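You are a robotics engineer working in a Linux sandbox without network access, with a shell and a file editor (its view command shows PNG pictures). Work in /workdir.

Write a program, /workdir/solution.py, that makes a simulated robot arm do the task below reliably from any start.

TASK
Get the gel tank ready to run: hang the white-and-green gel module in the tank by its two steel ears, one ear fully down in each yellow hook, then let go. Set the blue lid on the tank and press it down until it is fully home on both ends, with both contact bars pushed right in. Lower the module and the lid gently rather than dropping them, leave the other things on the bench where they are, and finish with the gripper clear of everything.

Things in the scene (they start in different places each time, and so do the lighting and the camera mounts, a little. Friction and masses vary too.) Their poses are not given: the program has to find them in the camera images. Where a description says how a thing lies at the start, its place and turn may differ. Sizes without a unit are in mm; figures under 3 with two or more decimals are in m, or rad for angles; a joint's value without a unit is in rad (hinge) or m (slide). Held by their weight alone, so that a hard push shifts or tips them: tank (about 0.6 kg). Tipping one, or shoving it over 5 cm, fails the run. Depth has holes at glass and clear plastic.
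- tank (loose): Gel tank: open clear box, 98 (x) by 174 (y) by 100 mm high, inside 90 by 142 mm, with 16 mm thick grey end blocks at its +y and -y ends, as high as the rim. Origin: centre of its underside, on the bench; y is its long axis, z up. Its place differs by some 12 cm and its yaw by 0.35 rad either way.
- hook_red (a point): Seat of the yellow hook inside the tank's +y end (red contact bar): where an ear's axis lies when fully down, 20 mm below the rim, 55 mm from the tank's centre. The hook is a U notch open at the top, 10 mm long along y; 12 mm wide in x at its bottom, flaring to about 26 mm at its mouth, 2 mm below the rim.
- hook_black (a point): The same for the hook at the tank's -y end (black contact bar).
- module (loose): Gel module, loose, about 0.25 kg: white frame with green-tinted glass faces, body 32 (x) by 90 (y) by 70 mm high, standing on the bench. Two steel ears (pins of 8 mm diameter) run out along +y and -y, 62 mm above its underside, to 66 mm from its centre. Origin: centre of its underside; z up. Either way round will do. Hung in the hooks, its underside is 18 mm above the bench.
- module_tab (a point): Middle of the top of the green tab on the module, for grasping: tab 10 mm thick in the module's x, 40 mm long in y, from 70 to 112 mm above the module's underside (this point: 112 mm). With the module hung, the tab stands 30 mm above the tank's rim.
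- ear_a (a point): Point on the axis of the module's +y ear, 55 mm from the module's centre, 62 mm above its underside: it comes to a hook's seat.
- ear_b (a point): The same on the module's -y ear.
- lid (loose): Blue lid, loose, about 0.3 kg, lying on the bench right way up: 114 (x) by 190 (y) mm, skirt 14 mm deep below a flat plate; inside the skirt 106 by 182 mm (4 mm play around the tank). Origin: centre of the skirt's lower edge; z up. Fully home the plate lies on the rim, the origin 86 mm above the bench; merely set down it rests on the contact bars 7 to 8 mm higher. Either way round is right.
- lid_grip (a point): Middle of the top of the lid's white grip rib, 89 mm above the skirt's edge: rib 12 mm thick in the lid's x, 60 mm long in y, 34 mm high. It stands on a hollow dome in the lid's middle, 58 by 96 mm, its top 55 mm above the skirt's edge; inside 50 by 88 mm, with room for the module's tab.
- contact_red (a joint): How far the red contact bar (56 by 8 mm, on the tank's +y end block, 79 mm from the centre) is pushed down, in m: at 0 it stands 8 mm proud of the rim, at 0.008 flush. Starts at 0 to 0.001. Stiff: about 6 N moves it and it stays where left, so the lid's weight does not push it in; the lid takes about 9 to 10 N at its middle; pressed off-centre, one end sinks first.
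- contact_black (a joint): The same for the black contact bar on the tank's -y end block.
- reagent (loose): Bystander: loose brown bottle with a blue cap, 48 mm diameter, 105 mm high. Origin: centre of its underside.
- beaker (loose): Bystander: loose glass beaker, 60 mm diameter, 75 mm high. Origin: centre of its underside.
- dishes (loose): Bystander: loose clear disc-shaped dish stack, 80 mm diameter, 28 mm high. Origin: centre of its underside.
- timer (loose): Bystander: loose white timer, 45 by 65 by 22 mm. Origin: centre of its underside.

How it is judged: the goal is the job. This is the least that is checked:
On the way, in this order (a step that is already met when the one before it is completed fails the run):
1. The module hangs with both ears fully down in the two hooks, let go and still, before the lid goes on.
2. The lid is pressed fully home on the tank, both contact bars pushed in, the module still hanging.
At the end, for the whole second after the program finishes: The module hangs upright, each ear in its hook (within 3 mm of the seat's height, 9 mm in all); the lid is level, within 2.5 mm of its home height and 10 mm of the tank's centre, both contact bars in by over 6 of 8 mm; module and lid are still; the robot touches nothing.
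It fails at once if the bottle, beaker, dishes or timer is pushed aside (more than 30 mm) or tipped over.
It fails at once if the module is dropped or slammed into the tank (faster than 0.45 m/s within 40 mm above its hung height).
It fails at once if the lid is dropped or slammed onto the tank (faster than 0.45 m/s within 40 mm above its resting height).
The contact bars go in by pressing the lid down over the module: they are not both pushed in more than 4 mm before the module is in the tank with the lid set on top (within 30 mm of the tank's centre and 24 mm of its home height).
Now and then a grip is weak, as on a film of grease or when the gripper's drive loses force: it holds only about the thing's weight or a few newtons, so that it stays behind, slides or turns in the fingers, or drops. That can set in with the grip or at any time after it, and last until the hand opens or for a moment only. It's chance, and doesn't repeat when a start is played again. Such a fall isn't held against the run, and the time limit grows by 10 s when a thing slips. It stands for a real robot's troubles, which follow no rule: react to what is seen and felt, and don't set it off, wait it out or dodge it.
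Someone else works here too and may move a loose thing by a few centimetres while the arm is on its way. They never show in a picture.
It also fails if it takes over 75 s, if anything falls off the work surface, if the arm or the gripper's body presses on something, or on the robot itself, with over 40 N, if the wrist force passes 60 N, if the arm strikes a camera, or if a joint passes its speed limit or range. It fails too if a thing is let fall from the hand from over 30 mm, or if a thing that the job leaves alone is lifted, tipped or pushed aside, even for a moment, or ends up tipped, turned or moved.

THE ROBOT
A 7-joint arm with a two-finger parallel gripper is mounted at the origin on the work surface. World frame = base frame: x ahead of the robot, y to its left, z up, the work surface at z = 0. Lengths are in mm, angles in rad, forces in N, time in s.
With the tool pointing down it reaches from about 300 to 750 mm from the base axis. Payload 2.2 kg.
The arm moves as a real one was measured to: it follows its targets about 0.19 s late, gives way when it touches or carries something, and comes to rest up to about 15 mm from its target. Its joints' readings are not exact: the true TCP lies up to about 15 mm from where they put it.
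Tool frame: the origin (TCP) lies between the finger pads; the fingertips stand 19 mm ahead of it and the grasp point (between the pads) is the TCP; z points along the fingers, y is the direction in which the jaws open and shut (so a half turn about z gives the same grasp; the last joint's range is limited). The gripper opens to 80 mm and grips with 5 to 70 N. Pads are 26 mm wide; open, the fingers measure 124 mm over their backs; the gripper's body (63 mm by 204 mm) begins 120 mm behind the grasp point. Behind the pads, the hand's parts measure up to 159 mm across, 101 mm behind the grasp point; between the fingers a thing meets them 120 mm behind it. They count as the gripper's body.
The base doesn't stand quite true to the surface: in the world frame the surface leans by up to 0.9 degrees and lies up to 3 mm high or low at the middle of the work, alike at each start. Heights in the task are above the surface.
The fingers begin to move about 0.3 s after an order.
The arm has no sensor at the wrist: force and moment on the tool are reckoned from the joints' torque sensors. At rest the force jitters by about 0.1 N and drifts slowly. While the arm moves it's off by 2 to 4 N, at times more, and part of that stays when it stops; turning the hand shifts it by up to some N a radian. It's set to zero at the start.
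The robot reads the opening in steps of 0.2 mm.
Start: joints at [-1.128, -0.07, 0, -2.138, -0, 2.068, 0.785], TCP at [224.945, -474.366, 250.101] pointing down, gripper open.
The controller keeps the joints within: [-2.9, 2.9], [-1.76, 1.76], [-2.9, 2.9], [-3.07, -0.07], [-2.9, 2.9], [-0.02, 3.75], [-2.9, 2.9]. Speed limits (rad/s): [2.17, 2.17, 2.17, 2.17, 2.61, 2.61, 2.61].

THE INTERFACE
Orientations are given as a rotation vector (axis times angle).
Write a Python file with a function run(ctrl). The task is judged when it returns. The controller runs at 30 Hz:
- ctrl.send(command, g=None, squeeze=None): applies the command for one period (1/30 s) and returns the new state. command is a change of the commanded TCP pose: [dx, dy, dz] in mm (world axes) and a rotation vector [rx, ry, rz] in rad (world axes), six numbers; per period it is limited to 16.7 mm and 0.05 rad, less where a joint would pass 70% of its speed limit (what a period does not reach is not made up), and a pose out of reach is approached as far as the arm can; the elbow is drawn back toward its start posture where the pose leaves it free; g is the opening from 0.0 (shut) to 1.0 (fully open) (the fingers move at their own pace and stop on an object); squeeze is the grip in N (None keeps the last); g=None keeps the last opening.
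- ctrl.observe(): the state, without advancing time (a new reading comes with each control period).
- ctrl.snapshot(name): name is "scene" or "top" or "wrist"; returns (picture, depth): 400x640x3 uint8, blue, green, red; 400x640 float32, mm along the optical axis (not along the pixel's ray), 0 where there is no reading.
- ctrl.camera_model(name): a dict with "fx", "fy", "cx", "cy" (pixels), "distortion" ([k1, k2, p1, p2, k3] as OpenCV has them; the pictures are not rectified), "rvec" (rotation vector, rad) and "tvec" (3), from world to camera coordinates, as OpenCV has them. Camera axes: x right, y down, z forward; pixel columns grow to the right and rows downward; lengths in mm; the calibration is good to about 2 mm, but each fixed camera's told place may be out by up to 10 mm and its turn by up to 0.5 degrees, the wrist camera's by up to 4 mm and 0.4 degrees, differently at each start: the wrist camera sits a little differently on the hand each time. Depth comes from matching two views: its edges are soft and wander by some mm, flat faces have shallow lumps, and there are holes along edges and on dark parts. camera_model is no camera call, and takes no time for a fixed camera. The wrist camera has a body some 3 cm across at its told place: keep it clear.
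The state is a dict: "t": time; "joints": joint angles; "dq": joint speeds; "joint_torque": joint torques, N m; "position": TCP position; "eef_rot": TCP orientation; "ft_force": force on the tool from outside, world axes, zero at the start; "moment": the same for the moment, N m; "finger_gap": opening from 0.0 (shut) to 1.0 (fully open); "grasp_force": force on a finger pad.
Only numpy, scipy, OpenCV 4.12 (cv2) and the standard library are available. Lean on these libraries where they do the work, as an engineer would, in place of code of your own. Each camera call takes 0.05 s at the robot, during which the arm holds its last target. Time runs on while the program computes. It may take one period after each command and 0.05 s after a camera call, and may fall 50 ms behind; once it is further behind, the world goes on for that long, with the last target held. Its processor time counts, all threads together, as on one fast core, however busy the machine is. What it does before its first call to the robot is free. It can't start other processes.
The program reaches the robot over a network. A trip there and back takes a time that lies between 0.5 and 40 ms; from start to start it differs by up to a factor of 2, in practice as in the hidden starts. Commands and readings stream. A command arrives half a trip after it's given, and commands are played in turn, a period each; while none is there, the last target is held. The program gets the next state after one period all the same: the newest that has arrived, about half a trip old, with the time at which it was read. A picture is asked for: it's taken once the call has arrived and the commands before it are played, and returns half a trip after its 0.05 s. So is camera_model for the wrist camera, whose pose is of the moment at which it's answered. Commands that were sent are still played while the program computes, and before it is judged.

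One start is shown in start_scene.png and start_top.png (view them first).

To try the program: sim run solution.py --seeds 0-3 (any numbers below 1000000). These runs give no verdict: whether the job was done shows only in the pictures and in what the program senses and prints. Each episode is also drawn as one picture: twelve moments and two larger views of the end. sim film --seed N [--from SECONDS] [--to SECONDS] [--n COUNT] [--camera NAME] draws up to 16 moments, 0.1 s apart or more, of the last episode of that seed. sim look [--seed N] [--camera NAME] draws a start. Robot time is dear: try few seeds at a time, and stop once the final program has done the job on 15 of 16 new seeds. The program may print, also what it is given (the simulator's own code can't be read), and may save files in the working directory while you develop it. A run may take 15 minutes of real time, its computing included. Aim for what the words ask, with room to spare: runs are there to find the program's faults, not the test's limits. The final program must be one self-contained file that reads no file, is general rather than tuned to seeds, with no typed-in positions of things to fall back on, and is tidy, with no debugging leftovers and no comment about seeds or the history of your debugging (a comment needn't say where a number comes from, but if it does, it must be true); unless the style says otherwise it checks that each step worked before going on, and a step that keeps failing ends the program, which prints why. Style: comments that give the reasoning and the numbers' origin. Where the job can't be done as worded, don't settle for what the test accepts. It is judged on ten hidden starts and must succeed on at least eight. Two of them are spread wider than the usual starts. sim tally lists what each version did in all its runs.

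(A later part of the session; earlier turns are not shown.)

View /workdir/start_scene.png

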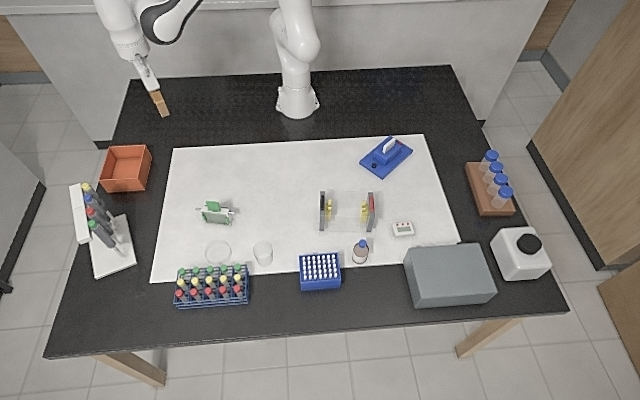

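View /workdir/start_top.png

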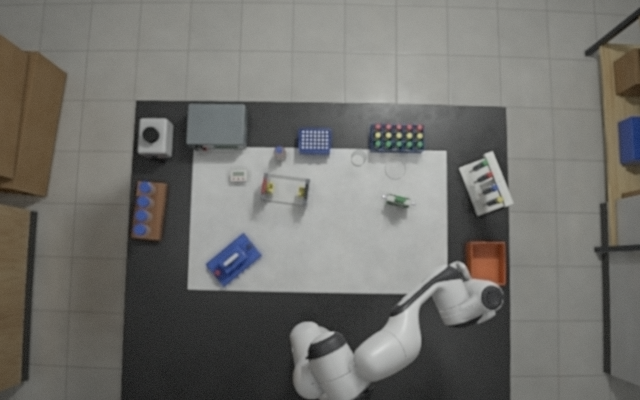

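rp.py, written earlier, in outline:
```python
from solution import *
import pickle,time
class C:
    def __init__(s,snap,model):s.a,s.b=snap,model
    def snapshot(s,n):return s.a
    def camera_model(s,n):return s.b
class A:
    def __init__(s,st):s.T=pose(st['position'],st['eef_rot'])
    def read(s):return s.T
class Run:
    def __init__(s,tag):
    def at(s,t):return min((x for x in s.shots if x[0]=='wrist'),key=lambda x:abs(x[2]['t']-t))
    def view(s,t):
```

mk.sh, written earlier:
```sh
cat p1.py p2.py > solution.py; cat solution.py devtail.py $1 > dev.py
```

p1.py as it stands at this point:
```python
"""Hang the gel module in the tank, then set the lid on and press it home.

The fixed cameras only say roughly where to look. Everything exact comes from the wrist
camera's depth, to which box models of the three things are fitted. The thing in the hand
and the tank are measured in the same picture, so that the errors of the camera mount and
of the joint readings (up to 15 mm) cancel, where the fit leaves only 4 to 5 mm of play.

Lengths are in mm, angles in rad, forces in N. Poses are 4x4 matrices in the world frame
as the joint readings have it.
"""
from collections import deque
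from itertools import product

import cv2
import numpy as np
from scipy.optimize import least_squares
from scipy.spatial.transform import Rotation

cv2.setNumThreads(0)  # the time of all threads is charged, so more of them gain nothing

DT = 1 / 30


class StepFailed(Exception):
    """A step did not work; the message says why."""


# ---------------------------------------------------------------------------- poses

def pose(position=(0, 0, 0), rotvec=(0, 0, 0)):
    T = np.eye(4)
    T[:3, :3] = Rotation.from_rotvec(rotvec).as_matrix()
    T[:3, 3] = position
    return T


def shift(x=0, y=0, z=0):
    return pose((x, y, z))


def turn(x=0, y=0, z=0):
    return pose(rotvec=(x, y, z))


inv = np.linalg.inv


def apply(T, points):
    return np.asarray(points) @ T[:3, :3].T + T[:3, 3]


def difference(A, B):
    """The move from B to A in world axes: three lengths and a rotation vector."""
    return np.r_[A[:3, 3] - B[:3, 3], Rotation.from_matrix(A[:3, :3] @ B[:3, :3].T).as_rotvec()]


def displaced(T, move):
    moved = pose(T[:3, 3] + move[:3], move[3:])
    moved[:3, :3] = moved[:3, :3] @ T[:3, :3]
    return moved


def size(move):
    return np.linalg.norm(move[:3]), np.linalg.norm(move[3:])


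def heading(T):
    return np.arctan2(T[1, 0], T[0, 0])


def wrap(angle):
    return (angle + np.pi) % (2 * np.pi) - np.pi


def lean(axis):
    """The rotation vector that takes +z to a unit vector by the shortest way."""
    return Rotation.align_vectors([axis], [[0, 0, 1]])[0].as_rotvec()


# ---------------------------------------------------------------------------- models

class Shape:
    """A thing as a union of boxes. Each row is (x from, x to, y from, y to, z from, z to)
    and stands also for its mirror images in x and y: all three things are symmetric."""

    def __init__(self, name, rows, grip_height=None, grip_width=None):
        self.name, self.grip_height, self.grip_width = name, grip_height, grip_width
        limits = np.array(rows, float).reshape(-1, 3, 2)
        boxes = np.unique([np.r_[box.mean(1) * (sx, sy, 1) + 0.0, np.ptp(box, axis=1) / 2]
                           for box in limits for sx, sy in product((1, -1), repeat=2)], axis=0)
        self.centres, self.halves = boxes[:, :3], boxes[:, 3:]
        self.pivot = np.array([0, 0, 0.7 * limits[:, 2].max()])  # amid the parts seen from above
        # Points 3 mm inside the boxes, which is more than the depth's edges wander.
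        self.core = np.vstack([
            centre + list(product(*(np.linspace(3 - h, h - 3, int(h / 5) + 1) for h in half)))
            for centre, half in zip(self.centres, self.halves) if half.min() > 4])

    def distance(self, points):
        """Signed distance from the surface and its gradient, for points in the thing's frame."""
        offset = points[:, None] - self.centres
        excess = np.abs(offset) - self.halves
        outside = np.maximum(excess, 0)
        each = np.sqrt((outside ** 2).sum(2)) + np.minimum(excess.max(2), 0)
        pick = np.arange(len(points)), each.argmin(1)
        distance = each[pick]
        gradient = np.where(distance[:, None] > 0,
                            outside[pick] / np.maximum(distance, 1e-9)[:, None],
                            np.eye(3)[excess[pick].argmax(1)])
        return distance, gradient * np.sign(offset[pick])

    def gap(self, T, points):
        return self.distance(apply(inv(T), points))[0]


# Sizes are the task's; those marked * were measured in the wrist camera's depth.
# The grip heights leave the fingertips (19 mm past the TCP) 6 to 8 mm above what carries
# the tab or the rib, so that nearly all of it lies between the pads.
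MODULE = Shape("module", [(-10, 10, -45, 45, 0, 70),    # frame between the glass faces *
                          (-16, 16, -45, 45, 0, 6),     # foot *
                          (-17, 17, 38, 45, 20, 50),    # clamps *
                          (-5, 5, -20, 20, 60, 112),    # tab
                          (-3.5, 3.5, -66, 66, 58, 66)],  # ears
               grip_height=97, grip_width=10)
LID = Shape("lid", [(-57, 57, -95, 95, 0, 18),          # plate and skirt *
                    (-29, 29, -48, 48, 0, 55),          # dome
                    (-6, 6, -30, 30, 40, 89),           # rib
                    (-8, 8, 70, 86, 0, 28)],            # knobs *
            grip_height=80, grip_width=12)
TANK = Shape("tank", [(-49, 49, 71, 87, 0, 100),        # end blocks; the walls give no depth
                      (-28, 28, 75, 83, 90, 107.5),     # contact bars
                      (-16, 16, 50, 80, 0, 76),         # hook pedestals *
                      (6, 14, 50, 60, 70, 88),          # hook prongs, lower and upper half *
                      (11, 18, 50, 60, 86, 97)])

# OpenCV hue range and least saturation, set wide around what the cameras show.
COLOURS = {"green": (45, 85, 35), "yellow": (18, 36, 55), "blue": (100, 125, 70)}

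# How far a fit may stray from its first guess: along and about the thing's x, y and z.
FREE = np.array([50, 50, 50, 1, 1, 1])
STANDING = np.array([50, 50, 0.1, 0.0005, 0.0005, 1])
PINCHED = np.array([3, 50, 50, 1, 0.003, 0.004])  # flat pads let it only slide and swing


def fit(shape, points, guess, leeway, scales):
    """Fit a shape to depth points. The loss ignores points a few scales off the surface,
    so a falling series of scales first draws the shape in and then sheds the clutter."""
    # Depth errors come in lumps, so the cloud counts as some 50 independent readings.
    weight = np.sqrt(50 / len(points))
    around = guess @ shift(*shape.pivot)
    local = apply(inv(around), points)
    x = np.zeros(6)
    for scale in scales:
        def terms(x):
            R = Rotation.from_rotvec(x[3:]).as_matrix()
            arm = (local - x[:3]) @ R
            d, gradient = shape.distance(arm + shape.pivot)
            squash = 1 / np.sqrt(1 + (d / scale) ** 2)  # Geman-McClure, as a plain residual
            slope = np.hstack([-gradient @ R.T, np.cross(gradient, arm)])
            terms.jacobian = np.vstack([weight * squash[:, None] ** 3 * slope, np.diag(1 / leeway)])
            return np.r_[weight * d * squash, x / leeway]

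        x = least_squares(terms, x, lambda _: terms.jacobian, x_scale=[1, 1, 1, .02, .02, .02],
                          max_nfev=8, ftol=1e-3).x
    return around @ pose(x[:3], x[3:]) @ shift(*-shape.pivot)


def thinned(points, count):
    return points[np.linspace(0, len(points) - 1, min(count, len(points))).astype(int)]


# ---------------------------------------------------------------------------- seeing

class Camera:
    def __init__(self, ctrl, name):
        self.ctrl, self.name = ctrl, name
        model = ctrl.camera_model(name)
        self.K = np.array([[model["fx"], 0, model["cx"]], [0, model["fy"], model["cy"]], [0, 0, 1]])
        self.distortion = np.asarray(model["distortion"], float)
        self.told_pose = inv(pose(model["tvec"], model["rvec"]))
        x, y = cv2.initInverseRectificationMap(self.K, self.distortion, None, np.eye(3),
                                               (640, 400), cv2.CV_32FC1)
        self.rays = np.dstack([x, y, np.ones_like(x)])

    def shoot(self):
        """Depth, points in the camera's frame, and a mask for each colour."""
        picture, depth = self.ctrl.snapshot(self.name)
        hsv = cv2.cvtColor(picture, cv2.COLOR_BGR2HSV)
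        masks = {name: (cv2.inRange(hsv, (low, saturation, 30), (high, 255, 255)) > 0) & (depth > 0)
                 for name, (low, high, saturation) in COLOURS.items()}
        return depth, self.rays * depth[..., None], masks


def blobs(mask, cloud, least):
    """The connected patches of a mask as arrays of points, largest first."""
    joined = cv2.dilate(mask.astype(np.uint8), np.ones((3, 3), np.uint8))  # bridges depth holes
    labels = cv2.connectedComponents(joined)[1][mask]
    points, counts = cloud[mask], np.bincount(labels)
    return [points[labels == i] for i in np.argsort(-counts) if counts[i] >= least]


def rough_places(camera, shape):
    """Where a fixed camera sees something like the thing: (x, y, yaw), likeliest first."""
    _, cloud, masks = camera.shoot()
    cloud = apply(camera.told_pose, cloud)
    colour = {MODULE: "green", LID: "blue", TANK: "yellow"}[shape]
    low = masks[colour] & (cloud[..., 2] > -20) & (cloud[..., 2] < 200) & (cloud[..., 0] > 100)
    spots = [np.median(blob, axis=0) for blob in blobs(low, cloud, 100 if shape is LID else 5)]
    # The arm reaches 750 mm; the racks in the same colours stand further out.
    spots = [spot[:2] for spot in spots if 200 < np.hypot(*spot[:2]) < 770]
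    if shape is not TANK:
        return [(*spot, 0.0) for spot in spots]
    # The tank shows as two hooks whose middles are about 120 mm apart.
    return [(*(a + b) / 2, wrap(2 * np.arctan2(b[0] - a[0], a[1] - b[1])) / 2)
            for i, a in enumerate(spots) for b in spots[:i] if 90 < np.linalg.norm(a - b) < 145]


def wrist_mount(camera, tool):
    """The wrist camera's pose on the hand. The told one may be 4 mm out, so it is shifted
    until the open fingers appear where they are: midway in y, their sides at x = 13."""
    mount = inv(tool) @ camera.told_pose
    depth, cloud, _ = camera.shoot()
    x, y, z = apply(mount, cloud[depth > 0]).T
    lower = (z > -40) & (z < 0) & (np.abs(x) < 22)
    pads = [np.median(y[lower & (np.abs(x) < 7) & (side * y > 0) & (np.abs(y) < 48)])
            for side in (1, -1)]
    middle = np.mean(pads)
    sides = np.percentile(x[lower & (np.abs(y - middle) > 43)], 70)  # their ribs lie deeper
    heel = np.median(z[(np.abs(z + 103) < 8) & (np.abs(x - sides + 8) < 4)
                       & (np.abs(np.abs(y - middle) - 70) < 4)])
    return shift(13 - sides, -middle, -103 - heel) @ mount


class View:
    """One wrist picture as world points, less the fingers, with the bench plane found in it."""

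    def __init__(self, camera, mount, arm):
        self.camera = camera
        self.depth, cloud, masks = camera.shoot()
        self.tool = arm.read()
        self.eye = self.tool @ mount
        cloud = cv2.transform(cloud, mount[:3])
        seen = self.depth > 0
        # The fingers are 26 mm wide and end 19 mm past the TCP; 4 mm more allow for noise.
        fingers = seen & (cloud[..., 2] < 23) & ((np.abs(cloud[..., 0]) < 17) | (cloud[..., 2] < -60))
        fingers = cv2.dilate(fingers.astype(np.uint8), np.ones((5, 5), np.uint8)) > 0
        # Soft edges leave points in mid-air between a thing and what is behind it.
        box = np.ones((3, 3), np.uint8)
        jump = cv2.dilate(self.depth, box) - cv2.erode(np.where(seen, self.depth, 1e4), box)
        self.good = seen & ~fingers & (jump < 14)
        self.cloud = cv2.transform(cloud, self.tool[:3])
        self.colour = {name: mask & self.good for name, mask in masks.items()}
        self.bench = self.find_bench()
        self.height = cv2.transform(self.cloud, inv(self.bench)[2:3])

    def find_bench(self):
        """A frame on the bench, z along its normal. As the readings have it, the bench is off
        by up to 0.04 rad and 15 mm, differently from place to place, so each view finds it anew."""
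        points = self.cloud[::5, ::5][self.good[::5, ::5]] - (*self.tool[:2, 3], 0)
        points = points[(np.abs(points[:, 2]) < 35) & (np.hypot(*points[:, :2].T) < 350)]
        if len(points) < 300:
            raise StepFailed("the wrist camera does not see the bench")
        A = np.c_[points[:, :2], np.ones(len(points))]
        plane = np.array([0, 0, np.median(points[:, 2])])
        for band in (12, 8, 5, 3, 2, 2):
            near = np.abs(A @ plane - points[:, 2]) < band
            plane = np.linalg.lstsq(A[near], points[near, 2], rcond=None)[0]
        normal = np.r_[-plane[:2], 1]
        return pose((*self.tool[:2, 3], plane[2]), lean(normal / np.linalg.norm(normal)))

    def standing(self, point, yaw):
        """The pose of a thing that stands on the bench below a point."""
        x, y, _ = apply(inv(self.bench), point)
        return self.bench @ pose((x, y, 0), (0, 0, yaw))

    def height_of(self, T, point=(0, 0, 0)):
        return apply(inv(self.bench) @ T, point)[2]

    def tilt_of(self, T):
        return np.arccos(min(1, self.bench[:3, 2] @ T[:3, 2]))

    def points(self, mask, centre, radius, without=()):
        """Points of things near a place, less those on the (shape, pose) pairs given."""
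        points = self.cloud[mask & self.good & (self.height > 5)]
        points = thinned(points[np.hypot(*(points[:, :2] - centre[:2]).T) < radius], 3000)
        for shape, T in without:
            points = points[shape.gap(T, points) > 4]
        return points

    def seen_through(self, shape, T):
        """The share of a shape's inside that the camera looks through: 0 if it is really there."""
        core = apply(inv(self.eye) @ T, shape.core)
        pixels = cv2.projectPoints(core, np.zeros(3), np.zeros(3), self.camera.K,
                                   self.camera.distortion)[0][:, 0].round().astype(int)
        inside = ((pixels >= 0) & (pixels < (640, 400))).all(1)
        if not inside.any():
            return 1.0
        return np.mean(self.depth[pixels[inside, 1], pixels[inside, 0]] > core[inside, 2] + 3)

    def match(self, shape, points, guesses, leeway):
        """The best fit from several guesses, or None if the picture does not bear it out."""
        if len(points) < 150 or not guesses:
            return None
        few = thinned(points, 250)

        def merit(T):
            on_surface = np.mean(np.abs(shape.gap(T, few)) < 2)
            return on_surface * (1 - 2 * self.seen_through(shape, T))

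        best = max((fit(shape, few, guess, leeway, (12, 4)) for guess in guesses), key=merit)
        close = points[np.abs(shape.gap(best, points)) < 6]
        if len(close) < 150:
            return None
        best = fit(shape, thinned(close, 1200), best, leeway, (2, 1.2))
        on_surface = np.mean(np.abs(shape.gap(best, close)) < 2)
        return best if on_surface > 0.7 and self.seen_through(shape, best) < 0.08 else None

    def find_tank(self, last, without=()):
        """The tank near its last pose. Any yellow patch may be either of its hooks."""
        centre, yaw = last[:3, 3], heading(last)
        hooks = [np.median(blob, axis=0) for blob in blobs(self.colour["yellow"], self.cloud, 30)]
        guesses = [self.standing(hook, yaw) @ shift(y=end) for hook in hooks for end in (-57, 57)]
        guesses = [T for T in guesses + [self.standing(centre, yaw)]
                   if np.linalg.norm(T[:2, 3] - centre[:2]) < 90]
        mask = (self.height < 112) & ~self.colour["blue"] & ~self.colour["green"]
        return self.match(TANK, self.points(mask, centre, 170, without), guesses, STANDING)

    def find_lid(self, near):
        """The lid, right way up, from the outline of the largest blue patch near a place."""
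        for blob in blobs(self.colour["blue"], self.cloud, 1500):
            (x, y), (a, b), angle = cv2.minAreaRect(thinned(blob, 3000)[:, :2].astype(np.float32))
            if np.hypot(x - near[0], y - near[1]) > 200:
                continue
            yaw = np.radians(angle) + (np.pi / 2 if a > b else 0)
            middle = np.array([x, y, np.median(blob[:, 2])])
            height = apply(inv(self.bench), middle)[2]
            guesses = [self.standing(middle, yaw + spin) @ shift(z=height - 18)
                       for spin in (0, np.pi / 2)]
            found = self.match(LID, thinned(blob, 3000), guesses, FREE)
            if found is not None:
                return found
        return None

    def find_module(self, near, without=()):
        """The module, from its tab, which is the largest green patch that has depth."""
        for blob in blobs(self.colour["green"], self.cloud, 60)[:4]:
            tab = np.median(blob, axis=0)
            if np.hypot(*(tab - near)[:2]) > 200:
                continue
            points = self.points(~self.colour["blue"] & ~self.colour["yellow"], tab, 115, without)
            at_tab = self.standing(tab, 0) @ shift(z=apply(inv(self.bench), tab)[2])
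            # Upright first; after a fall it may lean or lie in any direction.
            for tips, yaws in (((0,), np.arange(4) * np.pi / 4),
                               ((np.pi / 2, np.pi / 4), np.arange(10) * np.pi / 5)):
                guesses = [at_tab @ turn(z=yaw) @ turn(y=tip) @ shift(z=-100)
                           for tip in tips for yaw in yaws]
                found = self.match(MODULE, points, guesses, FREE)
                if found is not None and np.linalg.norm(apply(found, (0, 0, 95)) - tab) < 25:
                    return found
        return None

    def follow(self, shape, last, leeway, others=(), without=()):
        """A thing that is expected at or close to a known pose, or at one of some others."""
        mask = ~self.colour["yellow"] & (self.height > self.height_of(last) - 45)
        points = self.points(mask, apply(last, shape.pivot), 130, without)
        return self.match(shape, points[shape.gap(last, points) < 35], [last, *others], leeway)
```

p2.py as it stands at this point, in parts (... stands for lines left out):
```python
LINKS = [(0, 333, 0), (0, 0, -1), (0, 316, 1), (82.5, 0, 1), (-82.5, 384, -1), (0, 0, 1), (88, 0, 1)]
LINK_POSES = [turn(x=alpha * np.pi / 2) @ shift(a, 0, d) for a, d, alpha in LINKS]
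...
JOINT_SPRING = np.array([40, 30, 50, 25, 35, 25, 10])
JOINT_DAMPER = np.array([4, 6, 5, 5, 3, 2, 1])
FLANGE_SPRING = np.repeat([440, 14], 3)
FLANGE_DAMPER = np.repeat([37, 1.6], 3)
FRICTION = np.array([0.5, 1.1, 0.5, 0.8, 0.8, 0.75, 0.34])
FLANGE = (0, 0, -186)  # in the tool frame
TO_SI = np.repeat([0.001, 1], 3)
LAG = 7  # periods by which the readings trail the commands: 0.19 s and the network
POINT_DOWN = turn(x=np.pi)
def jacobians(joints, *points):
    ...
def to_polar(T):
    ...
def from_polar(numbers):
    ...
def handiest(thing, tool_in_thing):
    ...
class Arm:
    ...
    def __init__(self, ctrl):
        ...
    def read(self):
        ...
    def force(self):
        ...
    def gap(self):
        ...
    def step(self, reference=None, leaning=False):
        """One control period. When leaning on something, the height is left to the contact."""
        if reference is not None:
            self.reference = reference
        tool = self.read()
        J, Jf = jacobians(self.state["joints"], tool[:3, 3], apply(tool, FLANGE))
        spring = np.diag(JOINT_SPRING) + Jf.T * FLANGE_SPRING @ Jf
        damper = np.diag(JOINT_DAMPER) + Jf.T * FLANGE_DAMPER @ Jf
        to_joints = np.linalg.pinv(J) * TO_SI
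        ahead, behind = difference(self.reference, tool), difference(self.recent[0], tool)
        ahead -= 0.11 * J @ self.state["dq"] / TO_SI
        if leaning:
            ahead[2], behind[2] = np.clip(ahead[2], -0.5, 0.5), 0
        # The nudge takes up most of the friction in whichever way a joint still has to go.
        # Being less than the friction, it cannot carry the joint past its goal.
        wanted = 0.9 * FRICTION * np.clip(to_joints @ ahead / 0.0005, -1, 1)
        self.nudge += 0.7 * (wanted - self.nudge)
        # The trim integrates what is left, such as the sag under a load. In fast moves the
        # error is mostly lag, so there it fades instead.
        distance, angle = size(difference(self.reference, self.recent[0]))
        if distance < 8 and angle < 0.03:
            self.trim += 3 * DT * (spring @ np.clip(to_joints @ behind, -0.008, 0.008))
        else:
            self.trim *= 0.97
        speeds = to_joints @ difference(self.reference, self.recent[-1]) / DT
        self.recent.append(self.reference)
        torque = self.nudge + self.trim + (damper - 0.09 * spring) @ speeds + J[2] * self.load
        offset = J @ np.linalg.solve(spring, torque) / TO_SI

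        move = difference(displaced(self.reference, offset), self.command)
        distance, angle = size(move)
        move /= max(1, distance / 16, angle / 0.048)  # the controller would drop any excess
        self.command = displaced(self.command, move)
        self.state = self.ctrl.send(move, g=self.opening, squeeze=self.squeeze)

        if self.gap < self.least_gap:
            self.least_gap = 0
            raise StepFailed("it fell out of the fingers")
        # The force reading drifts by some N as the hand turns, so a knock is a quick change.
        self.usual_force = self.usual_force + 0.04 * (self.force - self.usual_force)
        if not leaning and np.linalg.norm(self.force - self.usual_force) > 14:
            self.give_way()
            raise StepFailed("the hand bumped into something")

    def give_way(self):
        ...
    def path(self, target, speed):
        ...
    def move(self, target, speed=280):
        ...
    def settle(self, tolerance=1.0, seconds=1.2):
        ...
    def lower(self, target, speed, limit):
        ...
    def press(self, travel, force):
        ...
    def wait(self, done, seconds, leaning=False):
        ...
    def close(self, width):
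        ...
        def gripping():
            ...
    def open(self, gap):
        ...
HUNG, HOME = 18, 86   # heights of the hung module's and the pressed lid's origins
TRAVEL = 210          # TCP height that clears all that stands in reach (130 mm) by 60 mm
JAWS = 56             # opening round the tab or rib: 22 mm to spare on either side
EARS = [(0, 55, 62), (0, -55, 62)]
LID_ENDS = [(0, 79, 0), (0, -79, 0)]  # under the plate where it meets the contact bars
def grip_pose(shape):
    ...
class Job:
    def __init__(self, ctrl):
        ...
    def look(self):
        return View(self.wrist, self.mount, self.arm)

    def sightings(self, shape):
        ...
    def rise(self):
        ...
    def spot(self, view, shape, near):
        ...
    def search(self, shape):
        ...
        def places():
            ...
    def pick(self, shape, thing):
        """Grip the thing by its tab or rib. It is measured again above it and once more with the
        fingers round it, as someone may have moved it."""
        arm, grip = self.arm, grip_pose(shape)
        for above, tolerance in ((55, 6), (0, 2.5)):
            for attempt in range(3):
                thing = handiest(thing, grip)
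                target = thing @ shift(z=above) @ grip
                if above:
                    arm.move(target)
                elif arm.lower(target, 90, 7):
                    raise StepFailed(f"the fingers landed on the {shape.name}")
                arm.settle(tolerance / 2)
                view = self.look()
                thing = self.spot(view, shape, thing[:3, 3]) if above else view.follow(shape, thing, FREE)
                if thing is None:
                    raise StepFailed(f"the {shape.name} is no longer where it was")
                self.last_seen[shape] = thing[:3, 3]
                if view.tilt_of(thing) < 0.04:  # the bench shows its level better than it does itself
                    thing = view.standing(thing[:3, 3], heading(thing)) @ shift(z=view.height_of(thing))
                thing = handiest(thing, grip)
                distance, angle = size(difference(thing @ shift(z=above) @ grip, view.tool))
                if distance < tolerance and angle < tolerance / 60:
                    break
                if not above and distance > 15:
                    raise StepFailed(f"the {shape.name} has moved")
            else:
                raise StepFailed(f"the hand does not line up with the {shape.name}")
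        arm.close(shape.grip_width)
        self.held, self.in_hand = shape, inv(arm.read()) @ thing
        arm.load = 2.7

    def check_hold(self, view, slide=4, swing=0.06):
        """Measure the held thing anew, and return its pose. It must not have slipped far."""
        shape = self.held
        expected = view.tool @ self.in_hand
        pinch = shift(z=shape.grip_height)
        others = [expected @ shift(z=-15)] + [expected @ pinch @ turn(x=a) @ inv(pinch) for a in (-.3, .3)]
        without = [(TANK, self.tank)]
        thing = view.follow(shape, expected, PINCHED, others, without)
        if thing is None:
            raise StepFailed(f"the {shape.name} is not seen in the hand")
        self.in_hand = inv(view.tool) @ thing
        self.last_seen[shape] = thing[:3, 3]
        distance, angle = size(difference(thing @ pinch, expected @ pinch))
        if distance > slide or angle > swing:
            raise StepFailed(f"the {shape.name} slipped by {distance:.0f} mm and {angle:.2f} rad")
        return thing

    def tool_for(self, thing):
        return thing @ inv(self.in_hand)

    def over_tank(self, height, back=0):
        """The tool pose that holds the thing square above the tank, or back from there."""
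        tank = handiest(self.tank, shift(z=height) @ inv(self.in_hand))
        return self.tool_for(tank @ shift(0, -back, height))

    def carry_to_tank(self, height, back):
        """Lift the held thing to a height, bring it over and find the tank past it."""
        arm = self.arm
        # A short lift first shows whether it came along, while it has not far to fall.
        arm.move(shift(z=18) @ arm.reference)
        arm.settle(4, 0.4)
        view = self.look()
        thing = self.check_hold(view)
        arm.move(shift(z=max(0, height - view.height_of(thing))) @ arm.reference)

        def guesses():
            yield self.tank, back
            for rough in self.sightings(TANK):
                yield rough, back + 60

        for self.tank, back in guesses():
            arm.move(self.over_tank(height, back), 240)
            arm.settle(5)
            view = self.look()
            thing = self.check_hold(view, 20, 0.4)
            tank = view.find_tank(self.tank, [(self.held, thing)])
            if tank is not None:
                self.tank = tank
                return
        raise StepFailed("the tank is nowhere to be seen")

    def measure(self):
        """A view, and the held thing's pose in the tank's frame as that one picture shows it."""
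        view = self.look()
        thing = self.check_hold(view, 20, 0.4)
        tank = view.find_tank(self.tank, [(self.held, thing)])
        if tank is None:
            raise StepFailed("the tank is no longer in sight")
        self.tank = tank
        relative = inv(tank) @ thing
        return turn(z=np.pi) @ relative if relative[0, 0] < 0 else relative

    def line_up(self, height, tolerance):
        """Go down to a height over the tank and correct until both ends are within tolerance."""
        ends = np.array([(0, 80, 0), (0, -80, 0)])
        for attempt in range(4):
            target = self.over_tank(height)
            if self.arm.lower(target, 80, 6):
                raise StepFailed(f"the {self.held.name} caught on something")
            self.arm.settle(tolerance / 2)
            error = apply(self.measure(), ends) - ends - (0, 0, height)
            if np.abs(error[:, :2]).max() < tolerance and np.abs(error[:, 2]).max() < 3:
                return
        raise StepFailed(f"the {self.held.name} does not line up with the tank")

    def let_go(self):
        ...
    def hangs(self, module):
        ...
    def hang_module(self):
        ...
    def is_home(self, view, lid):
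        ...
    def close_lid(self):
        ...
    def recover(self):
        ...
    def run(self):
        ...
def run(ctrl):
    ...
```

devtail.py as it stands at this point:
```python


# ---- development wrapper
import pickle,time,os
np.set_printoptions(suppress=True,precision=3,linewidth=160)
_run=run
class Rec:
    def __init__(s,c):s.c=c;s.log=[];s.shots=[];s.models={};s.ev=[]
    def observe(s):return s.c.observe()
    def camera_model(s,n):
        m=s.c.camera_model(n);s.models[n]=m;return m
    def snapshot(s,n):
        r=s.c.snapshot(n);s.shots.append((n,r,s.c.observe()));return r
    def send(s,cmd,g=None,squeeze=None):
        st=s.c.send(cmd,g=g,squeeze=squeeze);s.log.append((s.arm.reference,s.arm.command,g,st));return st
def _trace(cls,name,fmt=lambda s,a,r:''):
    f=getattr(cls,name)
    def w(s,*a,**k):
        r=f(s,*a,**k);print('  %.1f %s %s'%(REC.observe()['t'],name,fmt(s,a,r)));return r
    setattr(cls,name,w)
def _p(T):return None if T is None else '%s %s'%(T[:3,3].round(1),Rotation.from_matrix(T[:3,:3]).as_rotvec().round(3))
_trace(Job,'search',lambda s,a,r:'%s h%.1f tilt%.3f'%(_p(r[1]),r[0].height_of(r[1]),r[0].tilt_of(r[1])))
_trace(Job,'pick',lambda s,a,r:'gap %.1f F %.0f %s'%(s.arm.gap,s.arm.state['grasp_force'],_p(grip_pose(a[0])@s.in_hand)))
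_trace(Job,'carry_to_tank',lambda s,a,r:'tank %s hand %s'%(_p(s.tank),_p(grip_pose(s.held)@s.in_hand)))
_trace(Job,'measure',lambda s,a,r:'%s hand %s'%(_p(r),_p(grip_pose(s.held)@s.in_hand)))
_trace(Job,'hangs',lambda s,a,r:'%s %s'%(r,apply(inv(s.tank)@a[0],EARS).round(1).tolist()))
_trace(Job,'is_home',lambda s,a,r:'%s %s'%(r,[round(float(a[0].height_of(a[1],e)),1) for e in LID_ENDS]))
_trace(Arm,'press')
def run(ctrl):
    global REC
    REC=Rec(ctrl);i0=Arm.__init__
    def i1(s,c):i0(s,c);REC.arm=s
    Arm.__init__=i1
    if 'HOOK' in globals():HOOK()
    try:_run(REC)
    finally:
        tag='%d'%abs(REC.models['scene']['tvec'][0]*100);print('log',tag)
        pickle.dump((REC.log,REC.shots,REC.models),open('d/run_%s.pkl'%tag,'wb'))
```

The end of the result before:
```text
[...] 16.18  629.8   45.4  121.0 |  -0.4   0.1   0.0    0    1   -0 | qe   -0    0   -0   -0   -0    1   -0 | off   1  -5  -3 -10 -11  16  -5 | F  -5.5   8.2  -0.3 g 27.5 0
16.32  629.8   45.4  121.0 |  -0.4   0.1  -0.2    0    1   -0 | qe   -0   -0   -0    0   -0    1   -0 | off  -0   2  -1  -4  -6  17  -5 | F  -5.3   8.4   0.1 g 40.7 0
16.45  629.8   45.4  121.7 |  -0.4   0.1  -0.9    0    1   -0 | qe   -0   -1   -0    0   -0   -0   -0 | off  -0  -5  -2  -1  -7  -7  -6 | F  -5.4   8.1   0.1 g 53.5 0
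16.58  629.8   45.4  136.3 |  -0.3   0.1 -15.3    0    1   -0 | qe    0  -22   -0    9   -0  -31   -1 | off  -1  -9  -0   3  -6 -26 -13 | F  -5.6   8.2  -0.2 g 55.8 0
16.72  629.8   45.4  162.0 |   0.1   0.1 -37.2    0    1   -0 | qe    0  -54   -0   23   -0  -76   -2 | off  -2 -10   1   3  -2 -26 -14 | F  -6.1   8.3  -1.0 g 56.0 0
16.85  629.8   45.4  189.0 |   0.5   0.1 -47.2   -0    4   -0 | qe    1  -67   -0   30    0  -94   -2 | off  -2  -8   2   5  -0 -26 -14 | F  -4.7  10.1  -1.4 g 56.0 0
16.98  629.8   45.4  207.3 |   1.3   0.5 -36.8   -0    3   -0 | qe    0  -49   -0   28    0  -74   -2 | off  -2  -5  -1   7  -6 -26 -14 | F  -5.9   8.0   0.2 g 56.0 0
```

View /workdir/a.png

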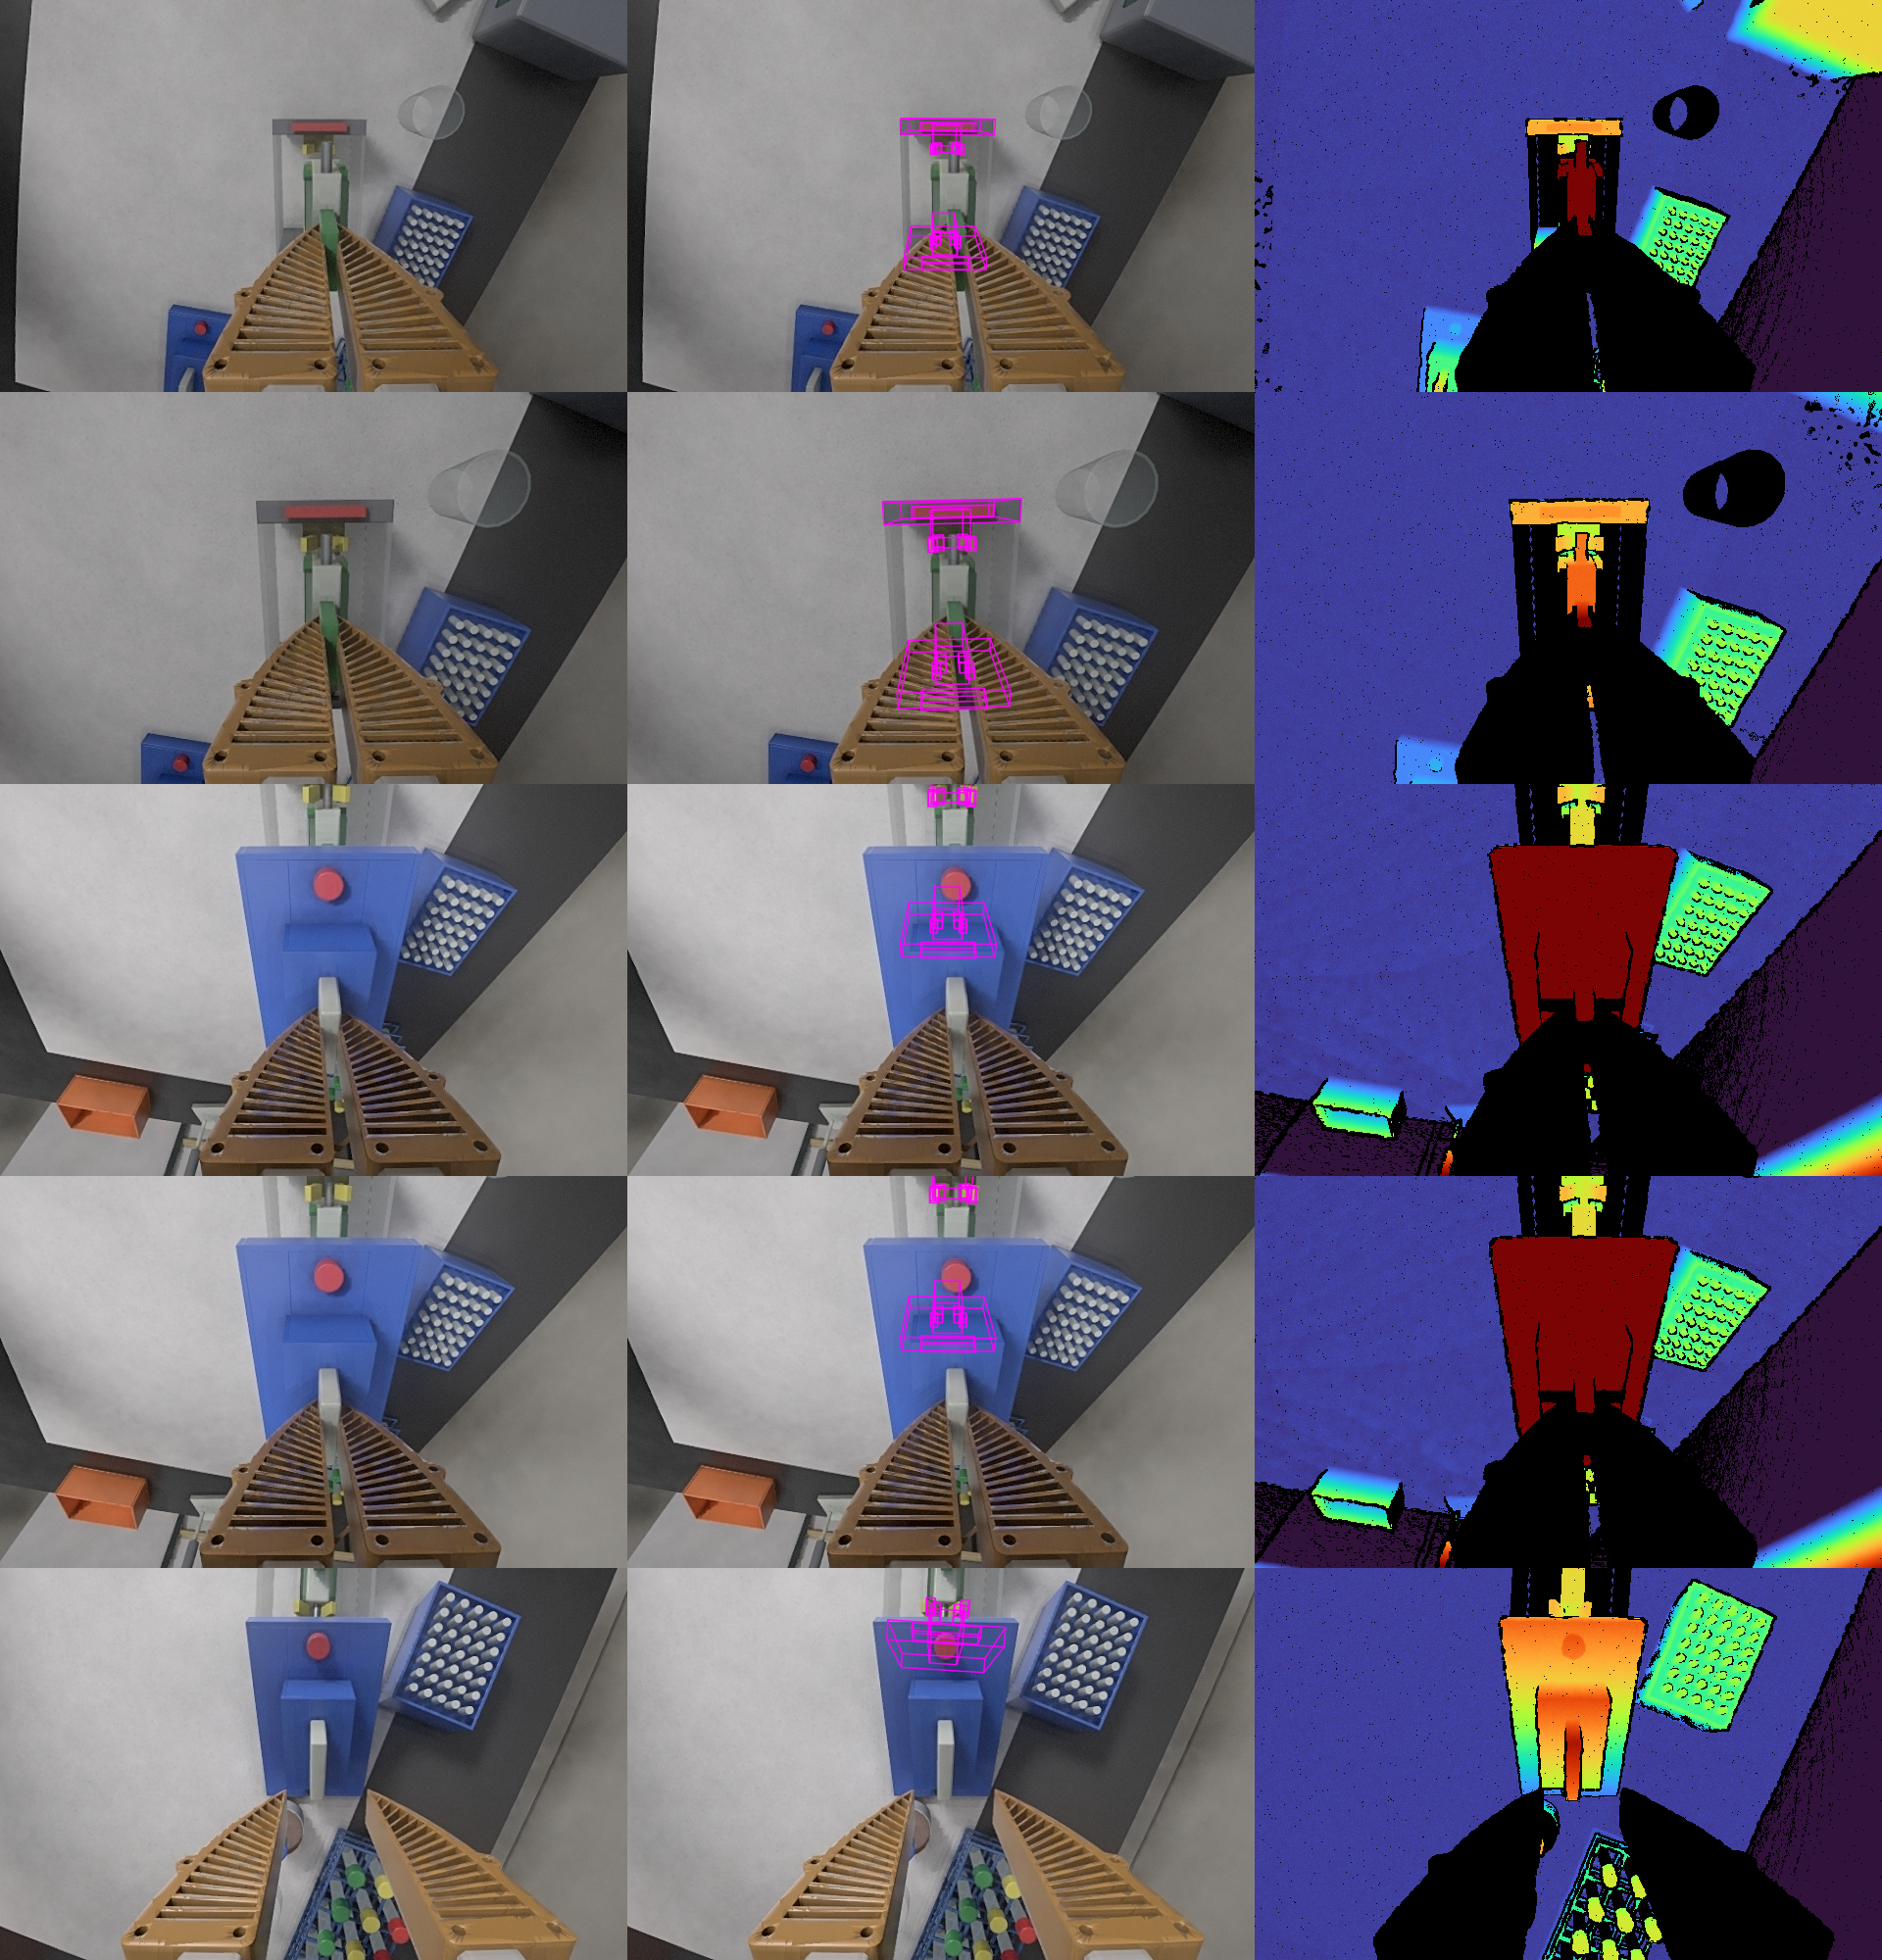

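```bash
cd /workdir; python3 - <<'E'
s=open('p1.py').read()
s=s.replace('''def blobs(mask, cloud, least):
    """The connected patches of a mask as arrays of points, largest first."""
    joined = cv2.dilate(mask.astype(np.uint8), np.ones((3, 3), np.uint8))  # bridges depth holes
    labels = cv2.connectedComponents(joined)[1][mask]
''','''def blobs(mask, cloud, least, bridge=3):
    """The patches of a mask as arrays of points, largest first. Gaps under bridge pixels join."""
    joined = cv2.dilate(mask.astype(np.uint8), np.ones((bridge, bridge), np.uint8))
    labels = cv2.connectedComponents(joined, connectivity=4)[1][mask]
''')
a=s.index('    def find_lid');b=s.index('    def find_module')
s=s[:a]+'''    def find_lid(self, near):
        """The lid, right way up, from the outline of a large blue patch near a place."""
        for blob in blobs(self.colour["blue"], self.cloud, 1200, bridge=1)[:3]:
            (x, y), (a, b), angle = cv2.minAreaRect(thinned(blob, 3000)[:, :2].astype(np.float32))
            middle = np.array([x, y, np.median(blob[:, 2])])
            if np.hypot(*(middle - near)[:2]) > 200:
                continue
            yaw = np.radians(angle) + (np.pi / 2 if a > b else 0)
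            plate = self.standing(middle, yaw) @ shift(z=apply(inv(self.bench), middle)[2])
            points = self.points(self.colour["blue"], middle, 130)
            # Level first; after a fall it may lean on something.
            for tips in ([(0, 0)], [(0.5, 0), (-0.5, 0), (0, 0.7), (0, -0.7)]):
                guesses = [plate @ turn(z=spin) @ turn(*tip) @ shift(z=-18)
                           for tip in tips for spin in (0, np.pi / 2)]
                found = self.match(LID, points, guesses, FREE)
                if found is not None:
                    return found
        return None

'''+s[b:]
s=s.replace('''class StepFailed(Exception):
    """A step did not work; the message says why."""
''','''class StepFailed(Exception):
    """A step did not work; the message says why."""


class BadGrip(StepFailed):
    """The thing in the hand has slipped, or is gone."""
''')
open('p1.py','w').write(s)

s=open('p2.py').read()
s=s.replace('raise StepFailed("it fell out','raise BadGrip("it fell out').replace('raise StepFailed(f"the {shape.name} is not seen in','raise BadGrip(f"the {shape.name} is not seen in').replace('raise StepFailed(f"the {shape.name} slipped','raise BadGrip(f"the {shape.name} slipped')
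a=s.index('    def carry_to_tank');b=s.index('    def measure')
s=s[:a]+'''    def lift_off(self):
        """A short lift shows whether the thing comes along, while it has not far to fall."""
        self.arm.move(shift(z=18) @ self.arm.reference)
        self.arm.settle(4, 0.4)
        self.check_hold(self.look())

    def raise_to(self, height):
        """Lift the held thing straight up until its lowest corner is at a height."""
        thing = self.arm.reference @ self.in_hand
        lowest = apply(inv(self.bench) @ thing, self.held.corners)[:, 2].min()
        if lowest < height - 5:
            self.arm.move(shift(z=height - lowest) @ self.arm.reference)

    def carry_to_tank(self, height):
        """Bring the held thing over the tank at a height, and find the tank past it."""
        def guesses():
            yield self.tank, 0
            yield self.tank, 40  # a tank that was moved may be hidden under what is held
            for rough in self.sightings(TANK):
                yield rough, 20

        self.raise_to(height)
        for self.tank, back in guesses():
            self.arm.move(self.over_tank(height, back), 240)
            self.arm.settle(5)
            view = self.look()
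            thing = self.check_hold(view, 20, 0.4)
            tank = view.find_tank(self.tank, [(self.held, thing)])
            if tank is not None:
                self.tank = tank
                target = self.over_tank(height)
                if size(difference(target, view.tool))[0] > 6:
                    self.arm.move(target)
                return
        raise StepFailed("the tank is nowhere to be seen")

'''+s[b:]
s=s.replace('''        return View(self.wrist, self.mount, self.arm)
''','''        view = View(self.wrist, self.mount, self.arm)
        self.bench = view.bench
        return view
''')
s=s.replace('''        arm.load = 2.7
''','''        self.taken_from = thing
        arm.load = 2.7
''')
s=s.replace('''            if np.abs(error[:, :2]).max() < tolerance and np.abs(error[:, 2]).max() < 3:''','''            if (np.abs(error) < (*tolerance, 3)).all():''').replace("self.arm.settle(tolerance / 2)\n            error","self.arm.settle(1.0)\n            error")
a=s.index('    def hangs');b=s.index('def run(ctrl)')
s=s[:a]+'''    def put_back(self):
        """Set the held thing down where it was taken from."""
        arm = self.arm
        target = self.tool_for(self.taken_from)
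        if np.linalg.norm((target - arm.reference)[:2, 3]) > 25:
            self.raise_to(CARRY[self.held])
            arm.move(shift(z=arm.reference[2, 3] - target[2, 3]) @ target, 240)
        arm.lower(shift(z=-2) @ target, 70, 5)
        self.let_go()

    def hangs(self, view, module):
        """Whether both ears are in their seats: 2 mm of the 3 mm allowed, as the fit is good to 1."""
        ears = apply(inv(self.tank) @ module, EARS)
        return (np.abs(ears[:, 2] - 62 - HUNG).max() < 2 and np.abs(ears[:, 0]).max() < 5
                and abs(ears[:, 1].mean()) < 7 and view.tilt_of(module) < 0.1)

    def hang_module(self):
        self.line_up(112, (4, 2))    # underside just above the bars; 5 mm of play between the hooks
        self.line_up(46, (4, 3))     # ears just above the hooks' mouths
        self.arm.lower(self.over_tank(HUNG - 2), 35, 6)
        ears = apply(self.measure(), EARS)
        if (ears[:, 2] > 62 + HUNG + 3).any():
            raise StepFailed("the ears did not go down into the hooks")

    def is_home(self, view, lid):
        return all(abs(view.height_of(lid, end) - HOME) < 1.5 for end in LID_ENDS)

    def close_lid(self):
        self.line_up(108, (2, 2))
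        self.arm.lower(self.over_tank(HOME + 6), 30, 6)
        if apply(self.measure(), LID_ENDS)[:, 2].max() > 98:
            raise StepFailed("the skirt stands on the rim")
        self.arm.press(7, 22)

    def deliver(self, shape, install, is_installed):
        """Fetch a thing and install it, until a look with the empty hand shows it in place."""
        trouble = None
        for attempt in range(7):
            try:
                if self.held and self.arm.gap < 4:
                    self.held = None
                if isinstance(trouble, BadGrip) and self.held:
                    self.put_back()
                if trouble and not self.held:
                    self.let_go()
                trouble = None
                if not self.held:
                    view, thing = self.search(shape)
                    if is_installed(view, thing):
                        return
                    self.pick(shape, thing)
                    self.lift_off()
                self.carry_to_tank(CARRY[shape])
                install()
                self.last_seen[shape] = self.tank[:3, 3]
                self.let_go()
            except StepFailed as why:
                print(f"{self.arm.state['t']:.1f} s: {why}")
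                trouble = why
        raise StepFailed(f"the {shape.name} could not be put in place")

    def run(self):
        self.tank = next(self.sightings(TANK), None)
        self.deliver(MODULE, self.hang_module, self.hangs)
        self.deliver(LID, self.close_lid, self.is_home)
        print("done")


'''+s[b:]
s=s.replace("EARS = [","CARRY = {MODULE: 132, LID: 148}\nEARS = [")
open('p2.py','w').write(s)
s=open('p1.py').read()
s=s.replace('''        # Points 3 mm inside''','''        signs = np.array(list(product((1, -1), repeat=3)))
        self.corners = (self.centres[:, None] + signs * self.halves[:, None]).reshape(-1, 3)
        # Points 3 mm inside''')
open('p1.py','w').write(s)
E
sed -i "s/apply(inv(s.tank)@a\[0\],EARS)/apply(inv(s.tank)@a[1],EARS)/" devtail.py; sh mk.sh; python3 - <<'E'
from rp import *
r=Run('9983')
for t in(19.9,21.3,22.5,31.6,32.7,33.9,44.5,45.7,47.3):
    v=r.view(t);f=v.find_lid(v.tool[:3,3]);print(t,None if f is None else (f[:3,3],v.tilt_of(f)))
E
sim run dev.py --seeds 1,2
```

```text
19.9 (array([ 533.766, -322.81 ,    8.6  ]), np.float64(0.0008114330426475232))
21.3 (array([ 537.863, -318.222,    9.779]), np.float64(0.00023329820373960407))
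22.5 (array([ 536.924, -316.327,    9.118]), np.float64(0.000555822113298313))
31.6 (array([680.95 , -97.124,  60.401]), np.float64(0.566818156828336))
32.7 (array([683.085, -96.109,  58.9  ]), np.float64(0.5709394824420031))
33.9 None
44.5 None
45.7 None
47.3 None
seed 1: ran (38.28 s, 2.6 s of it while the program computed)
  peaks (forces smoothed over 0.04 s; joint_speed as a share of its limit): {'wrist_N': 18.08, 'joint_speed': 0.62}
  printed:
      4.7 search [479.6 172.9   4.1] [-0.071  0.026  2.952] h-0.6 tilt0.024
      4.7 hangs False [[-132.7, 124.3, 61.3], [-79.9, 220.8, 61.6]]
      9.1 pick gap 7.8 F 50 [-1.3  1.4 -0.3] [0.003 0.    0.003]
      12.6 carry_to_tank tank [632.4  39.9   7.8] [-0.03  -0.017  0.296] hand [ 0.2  0.8 -0.3] [0.001 0.    0.002]
      13.7 measure [  0.5  -1.  111.5] [ 0.     0.001 -0.005] hand [ 0.1  0.7 -0.3] [0.001 0.    0.003]
      15.1 measure [ 1.7 -1.4 46.6] [ 0.001 -0.001 -0.012] hand [ 0.2  1.  -0.4] [0.004 0.001 0.002]
      16.3 measure [ 0.1 -1.3 17.6] [-0.002 -0.001 -0.005] hand [ 0.2  0.9 -0.2] [0.002 0.001 0.002]
      18.8 search [629.6  40.3  24. ] [-0.03   0.015  0.284] h17.4 tilt0.028
      18.8 hangs True [[1.3, 53.7, 79.6], [-0.7, -56.2, 79.3]]
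      20.6 search [ 534.7 -322.9    8.6] [-0.034 -0.002  0.113] h-0.5 tilt0.001
      20.6 is_home False [-0.5, -0.6]
      24.9 pick gap 9.9 F 50 [-0.2  0.2 -0. ] [0.    0.001 0.003]
      28.7 carry_to_tank tank [634.3  41.1   9.4] [-0.024 -0.025  0.304] hand [-0.2  0.1  0. ] [0.001 0.003 0.002]
      30.5 measure [ -0.7  -4.4 108.6] [-0.003 -0.001 -0.008] hand [0.3 0.1 0. ] [0.001 0.003 0.001]
      31.0 measure [  0.2  -0.5 108.5] [-0.003 -0.     0.   ] hand [-0.8  0.2  0. ] [0.001 0.003 0.001]
      31.9 measure [ 0.4 -0.4 92.6] [-0.001  0.     0.002] hand [0.3 0.  0. ] [0.    0.002 0.001]
      34.2 press 
      36.9 search [630.7  40.7  92. ] [-0.03  -0.015  0.318] h85.4 tilt0.001
      36.9 is_home True [85.5, 85.4]
    done
    log 9983
seed 2: ran (40.28 s, 1.97 s of it while the program computed)
  peaks (forces smoothed over 0.04 s; joint_speed as a share of its limit): {'wrist_N': 20.07, 'joint_speed': 0.7}; upsets: ['module was moved 19 mm at 4.2 s']
  printed:
      4.7 search [498.6 393.6   3.4] [-0.05   0.001  2.73 ] h-0.3 tilt0.004
      4.7 hangs False [[-217.6, 269.6, 65.0], [-204.0, 378.7, 65.7]]
      8.8 pick gap 7.8 F 50 [-0.7 -0.8  0.5] [ 0.001 -0.002 -0.03 ]
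      12.8 carry_to_tank tank [613.7   7.3   6.9] [-0.021 -0.027 -0.304] hand [-0.5 -0.7  0.6] [-0.003 -0.002 -0.029]
      14.7 measure [ -0.6   0.6 111.8] [0.002 0.    0.002] hand [-0.6 -0.3  0.5] [-0.    -0.002 -0.029]
      16.2 measure [ 0.8 -1.2 45.8] [-0.004  0.001 -0.007] hand [-0.4 -0.7  0.6] [-0.003 -0.002 -0.028]
      17.4 measure [ 0.4 -0.5 17.8] [-0.001 -0.001 -0.005] hand [-0.5 -0.6  0.6] [-0.003 -0.002 -0.028]
      19.9 search [616.1   7.4  23.4] [-0.076  0.035  2.83 ] h17.7 tilt0.028
      19.9 hangs True [[0.4, -55.4, 79.6], [2.3, 54.6, 79.9]]
      21.5 search [ 487.2 -263.4    6.4] [-0.024  0.04   2.847] h-0.5 tilt0.002
      21.5 is_home False [-0.6, -0.4]
      26.8 pick gap 9.9 F 50 [1.3 0.3 0. ] [0.001 0.001 0.002]
      30.2 carry_to_tank tank [618.8   4.6   7.9] [-0.02  -0.038 -0.295] hand [0.8 0.3 0. ] [ 0.001 -0.     0.001]
      32.3 measure [  2.9  -3.2 108.1] [-0.001 -0.004 -0.007] hand [ 0.8  0.2 -0. ] [ 0.001 -0.001  0.001]
      32.8 measure [ -0.7   1.1 107.6] [ 0.002  0.001 -0.004] hand [ 1.2  0.3 -0. ] [ 0.002 -0.001  0.001]
      33.8 measure [ 0.6 -2.2 93.5] [0.002 0.001 0.002] hand [ 1.6  0.6 -0. ] [ 0.006 -0.002  0.   ]
      36.3 press 
      38.9 search [612.    5.3  91. ] [-0.037  0.033  2.845] h85.8 tilt0.001
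      38.9 is_home True [85.7, 85.9]
    done
    log 5621
seed 1 drawn, picture: /workdir/pics/film_11_1.png
seed 2 drawn, picture: /workdir/pics/film_11_2.png
2 run
```

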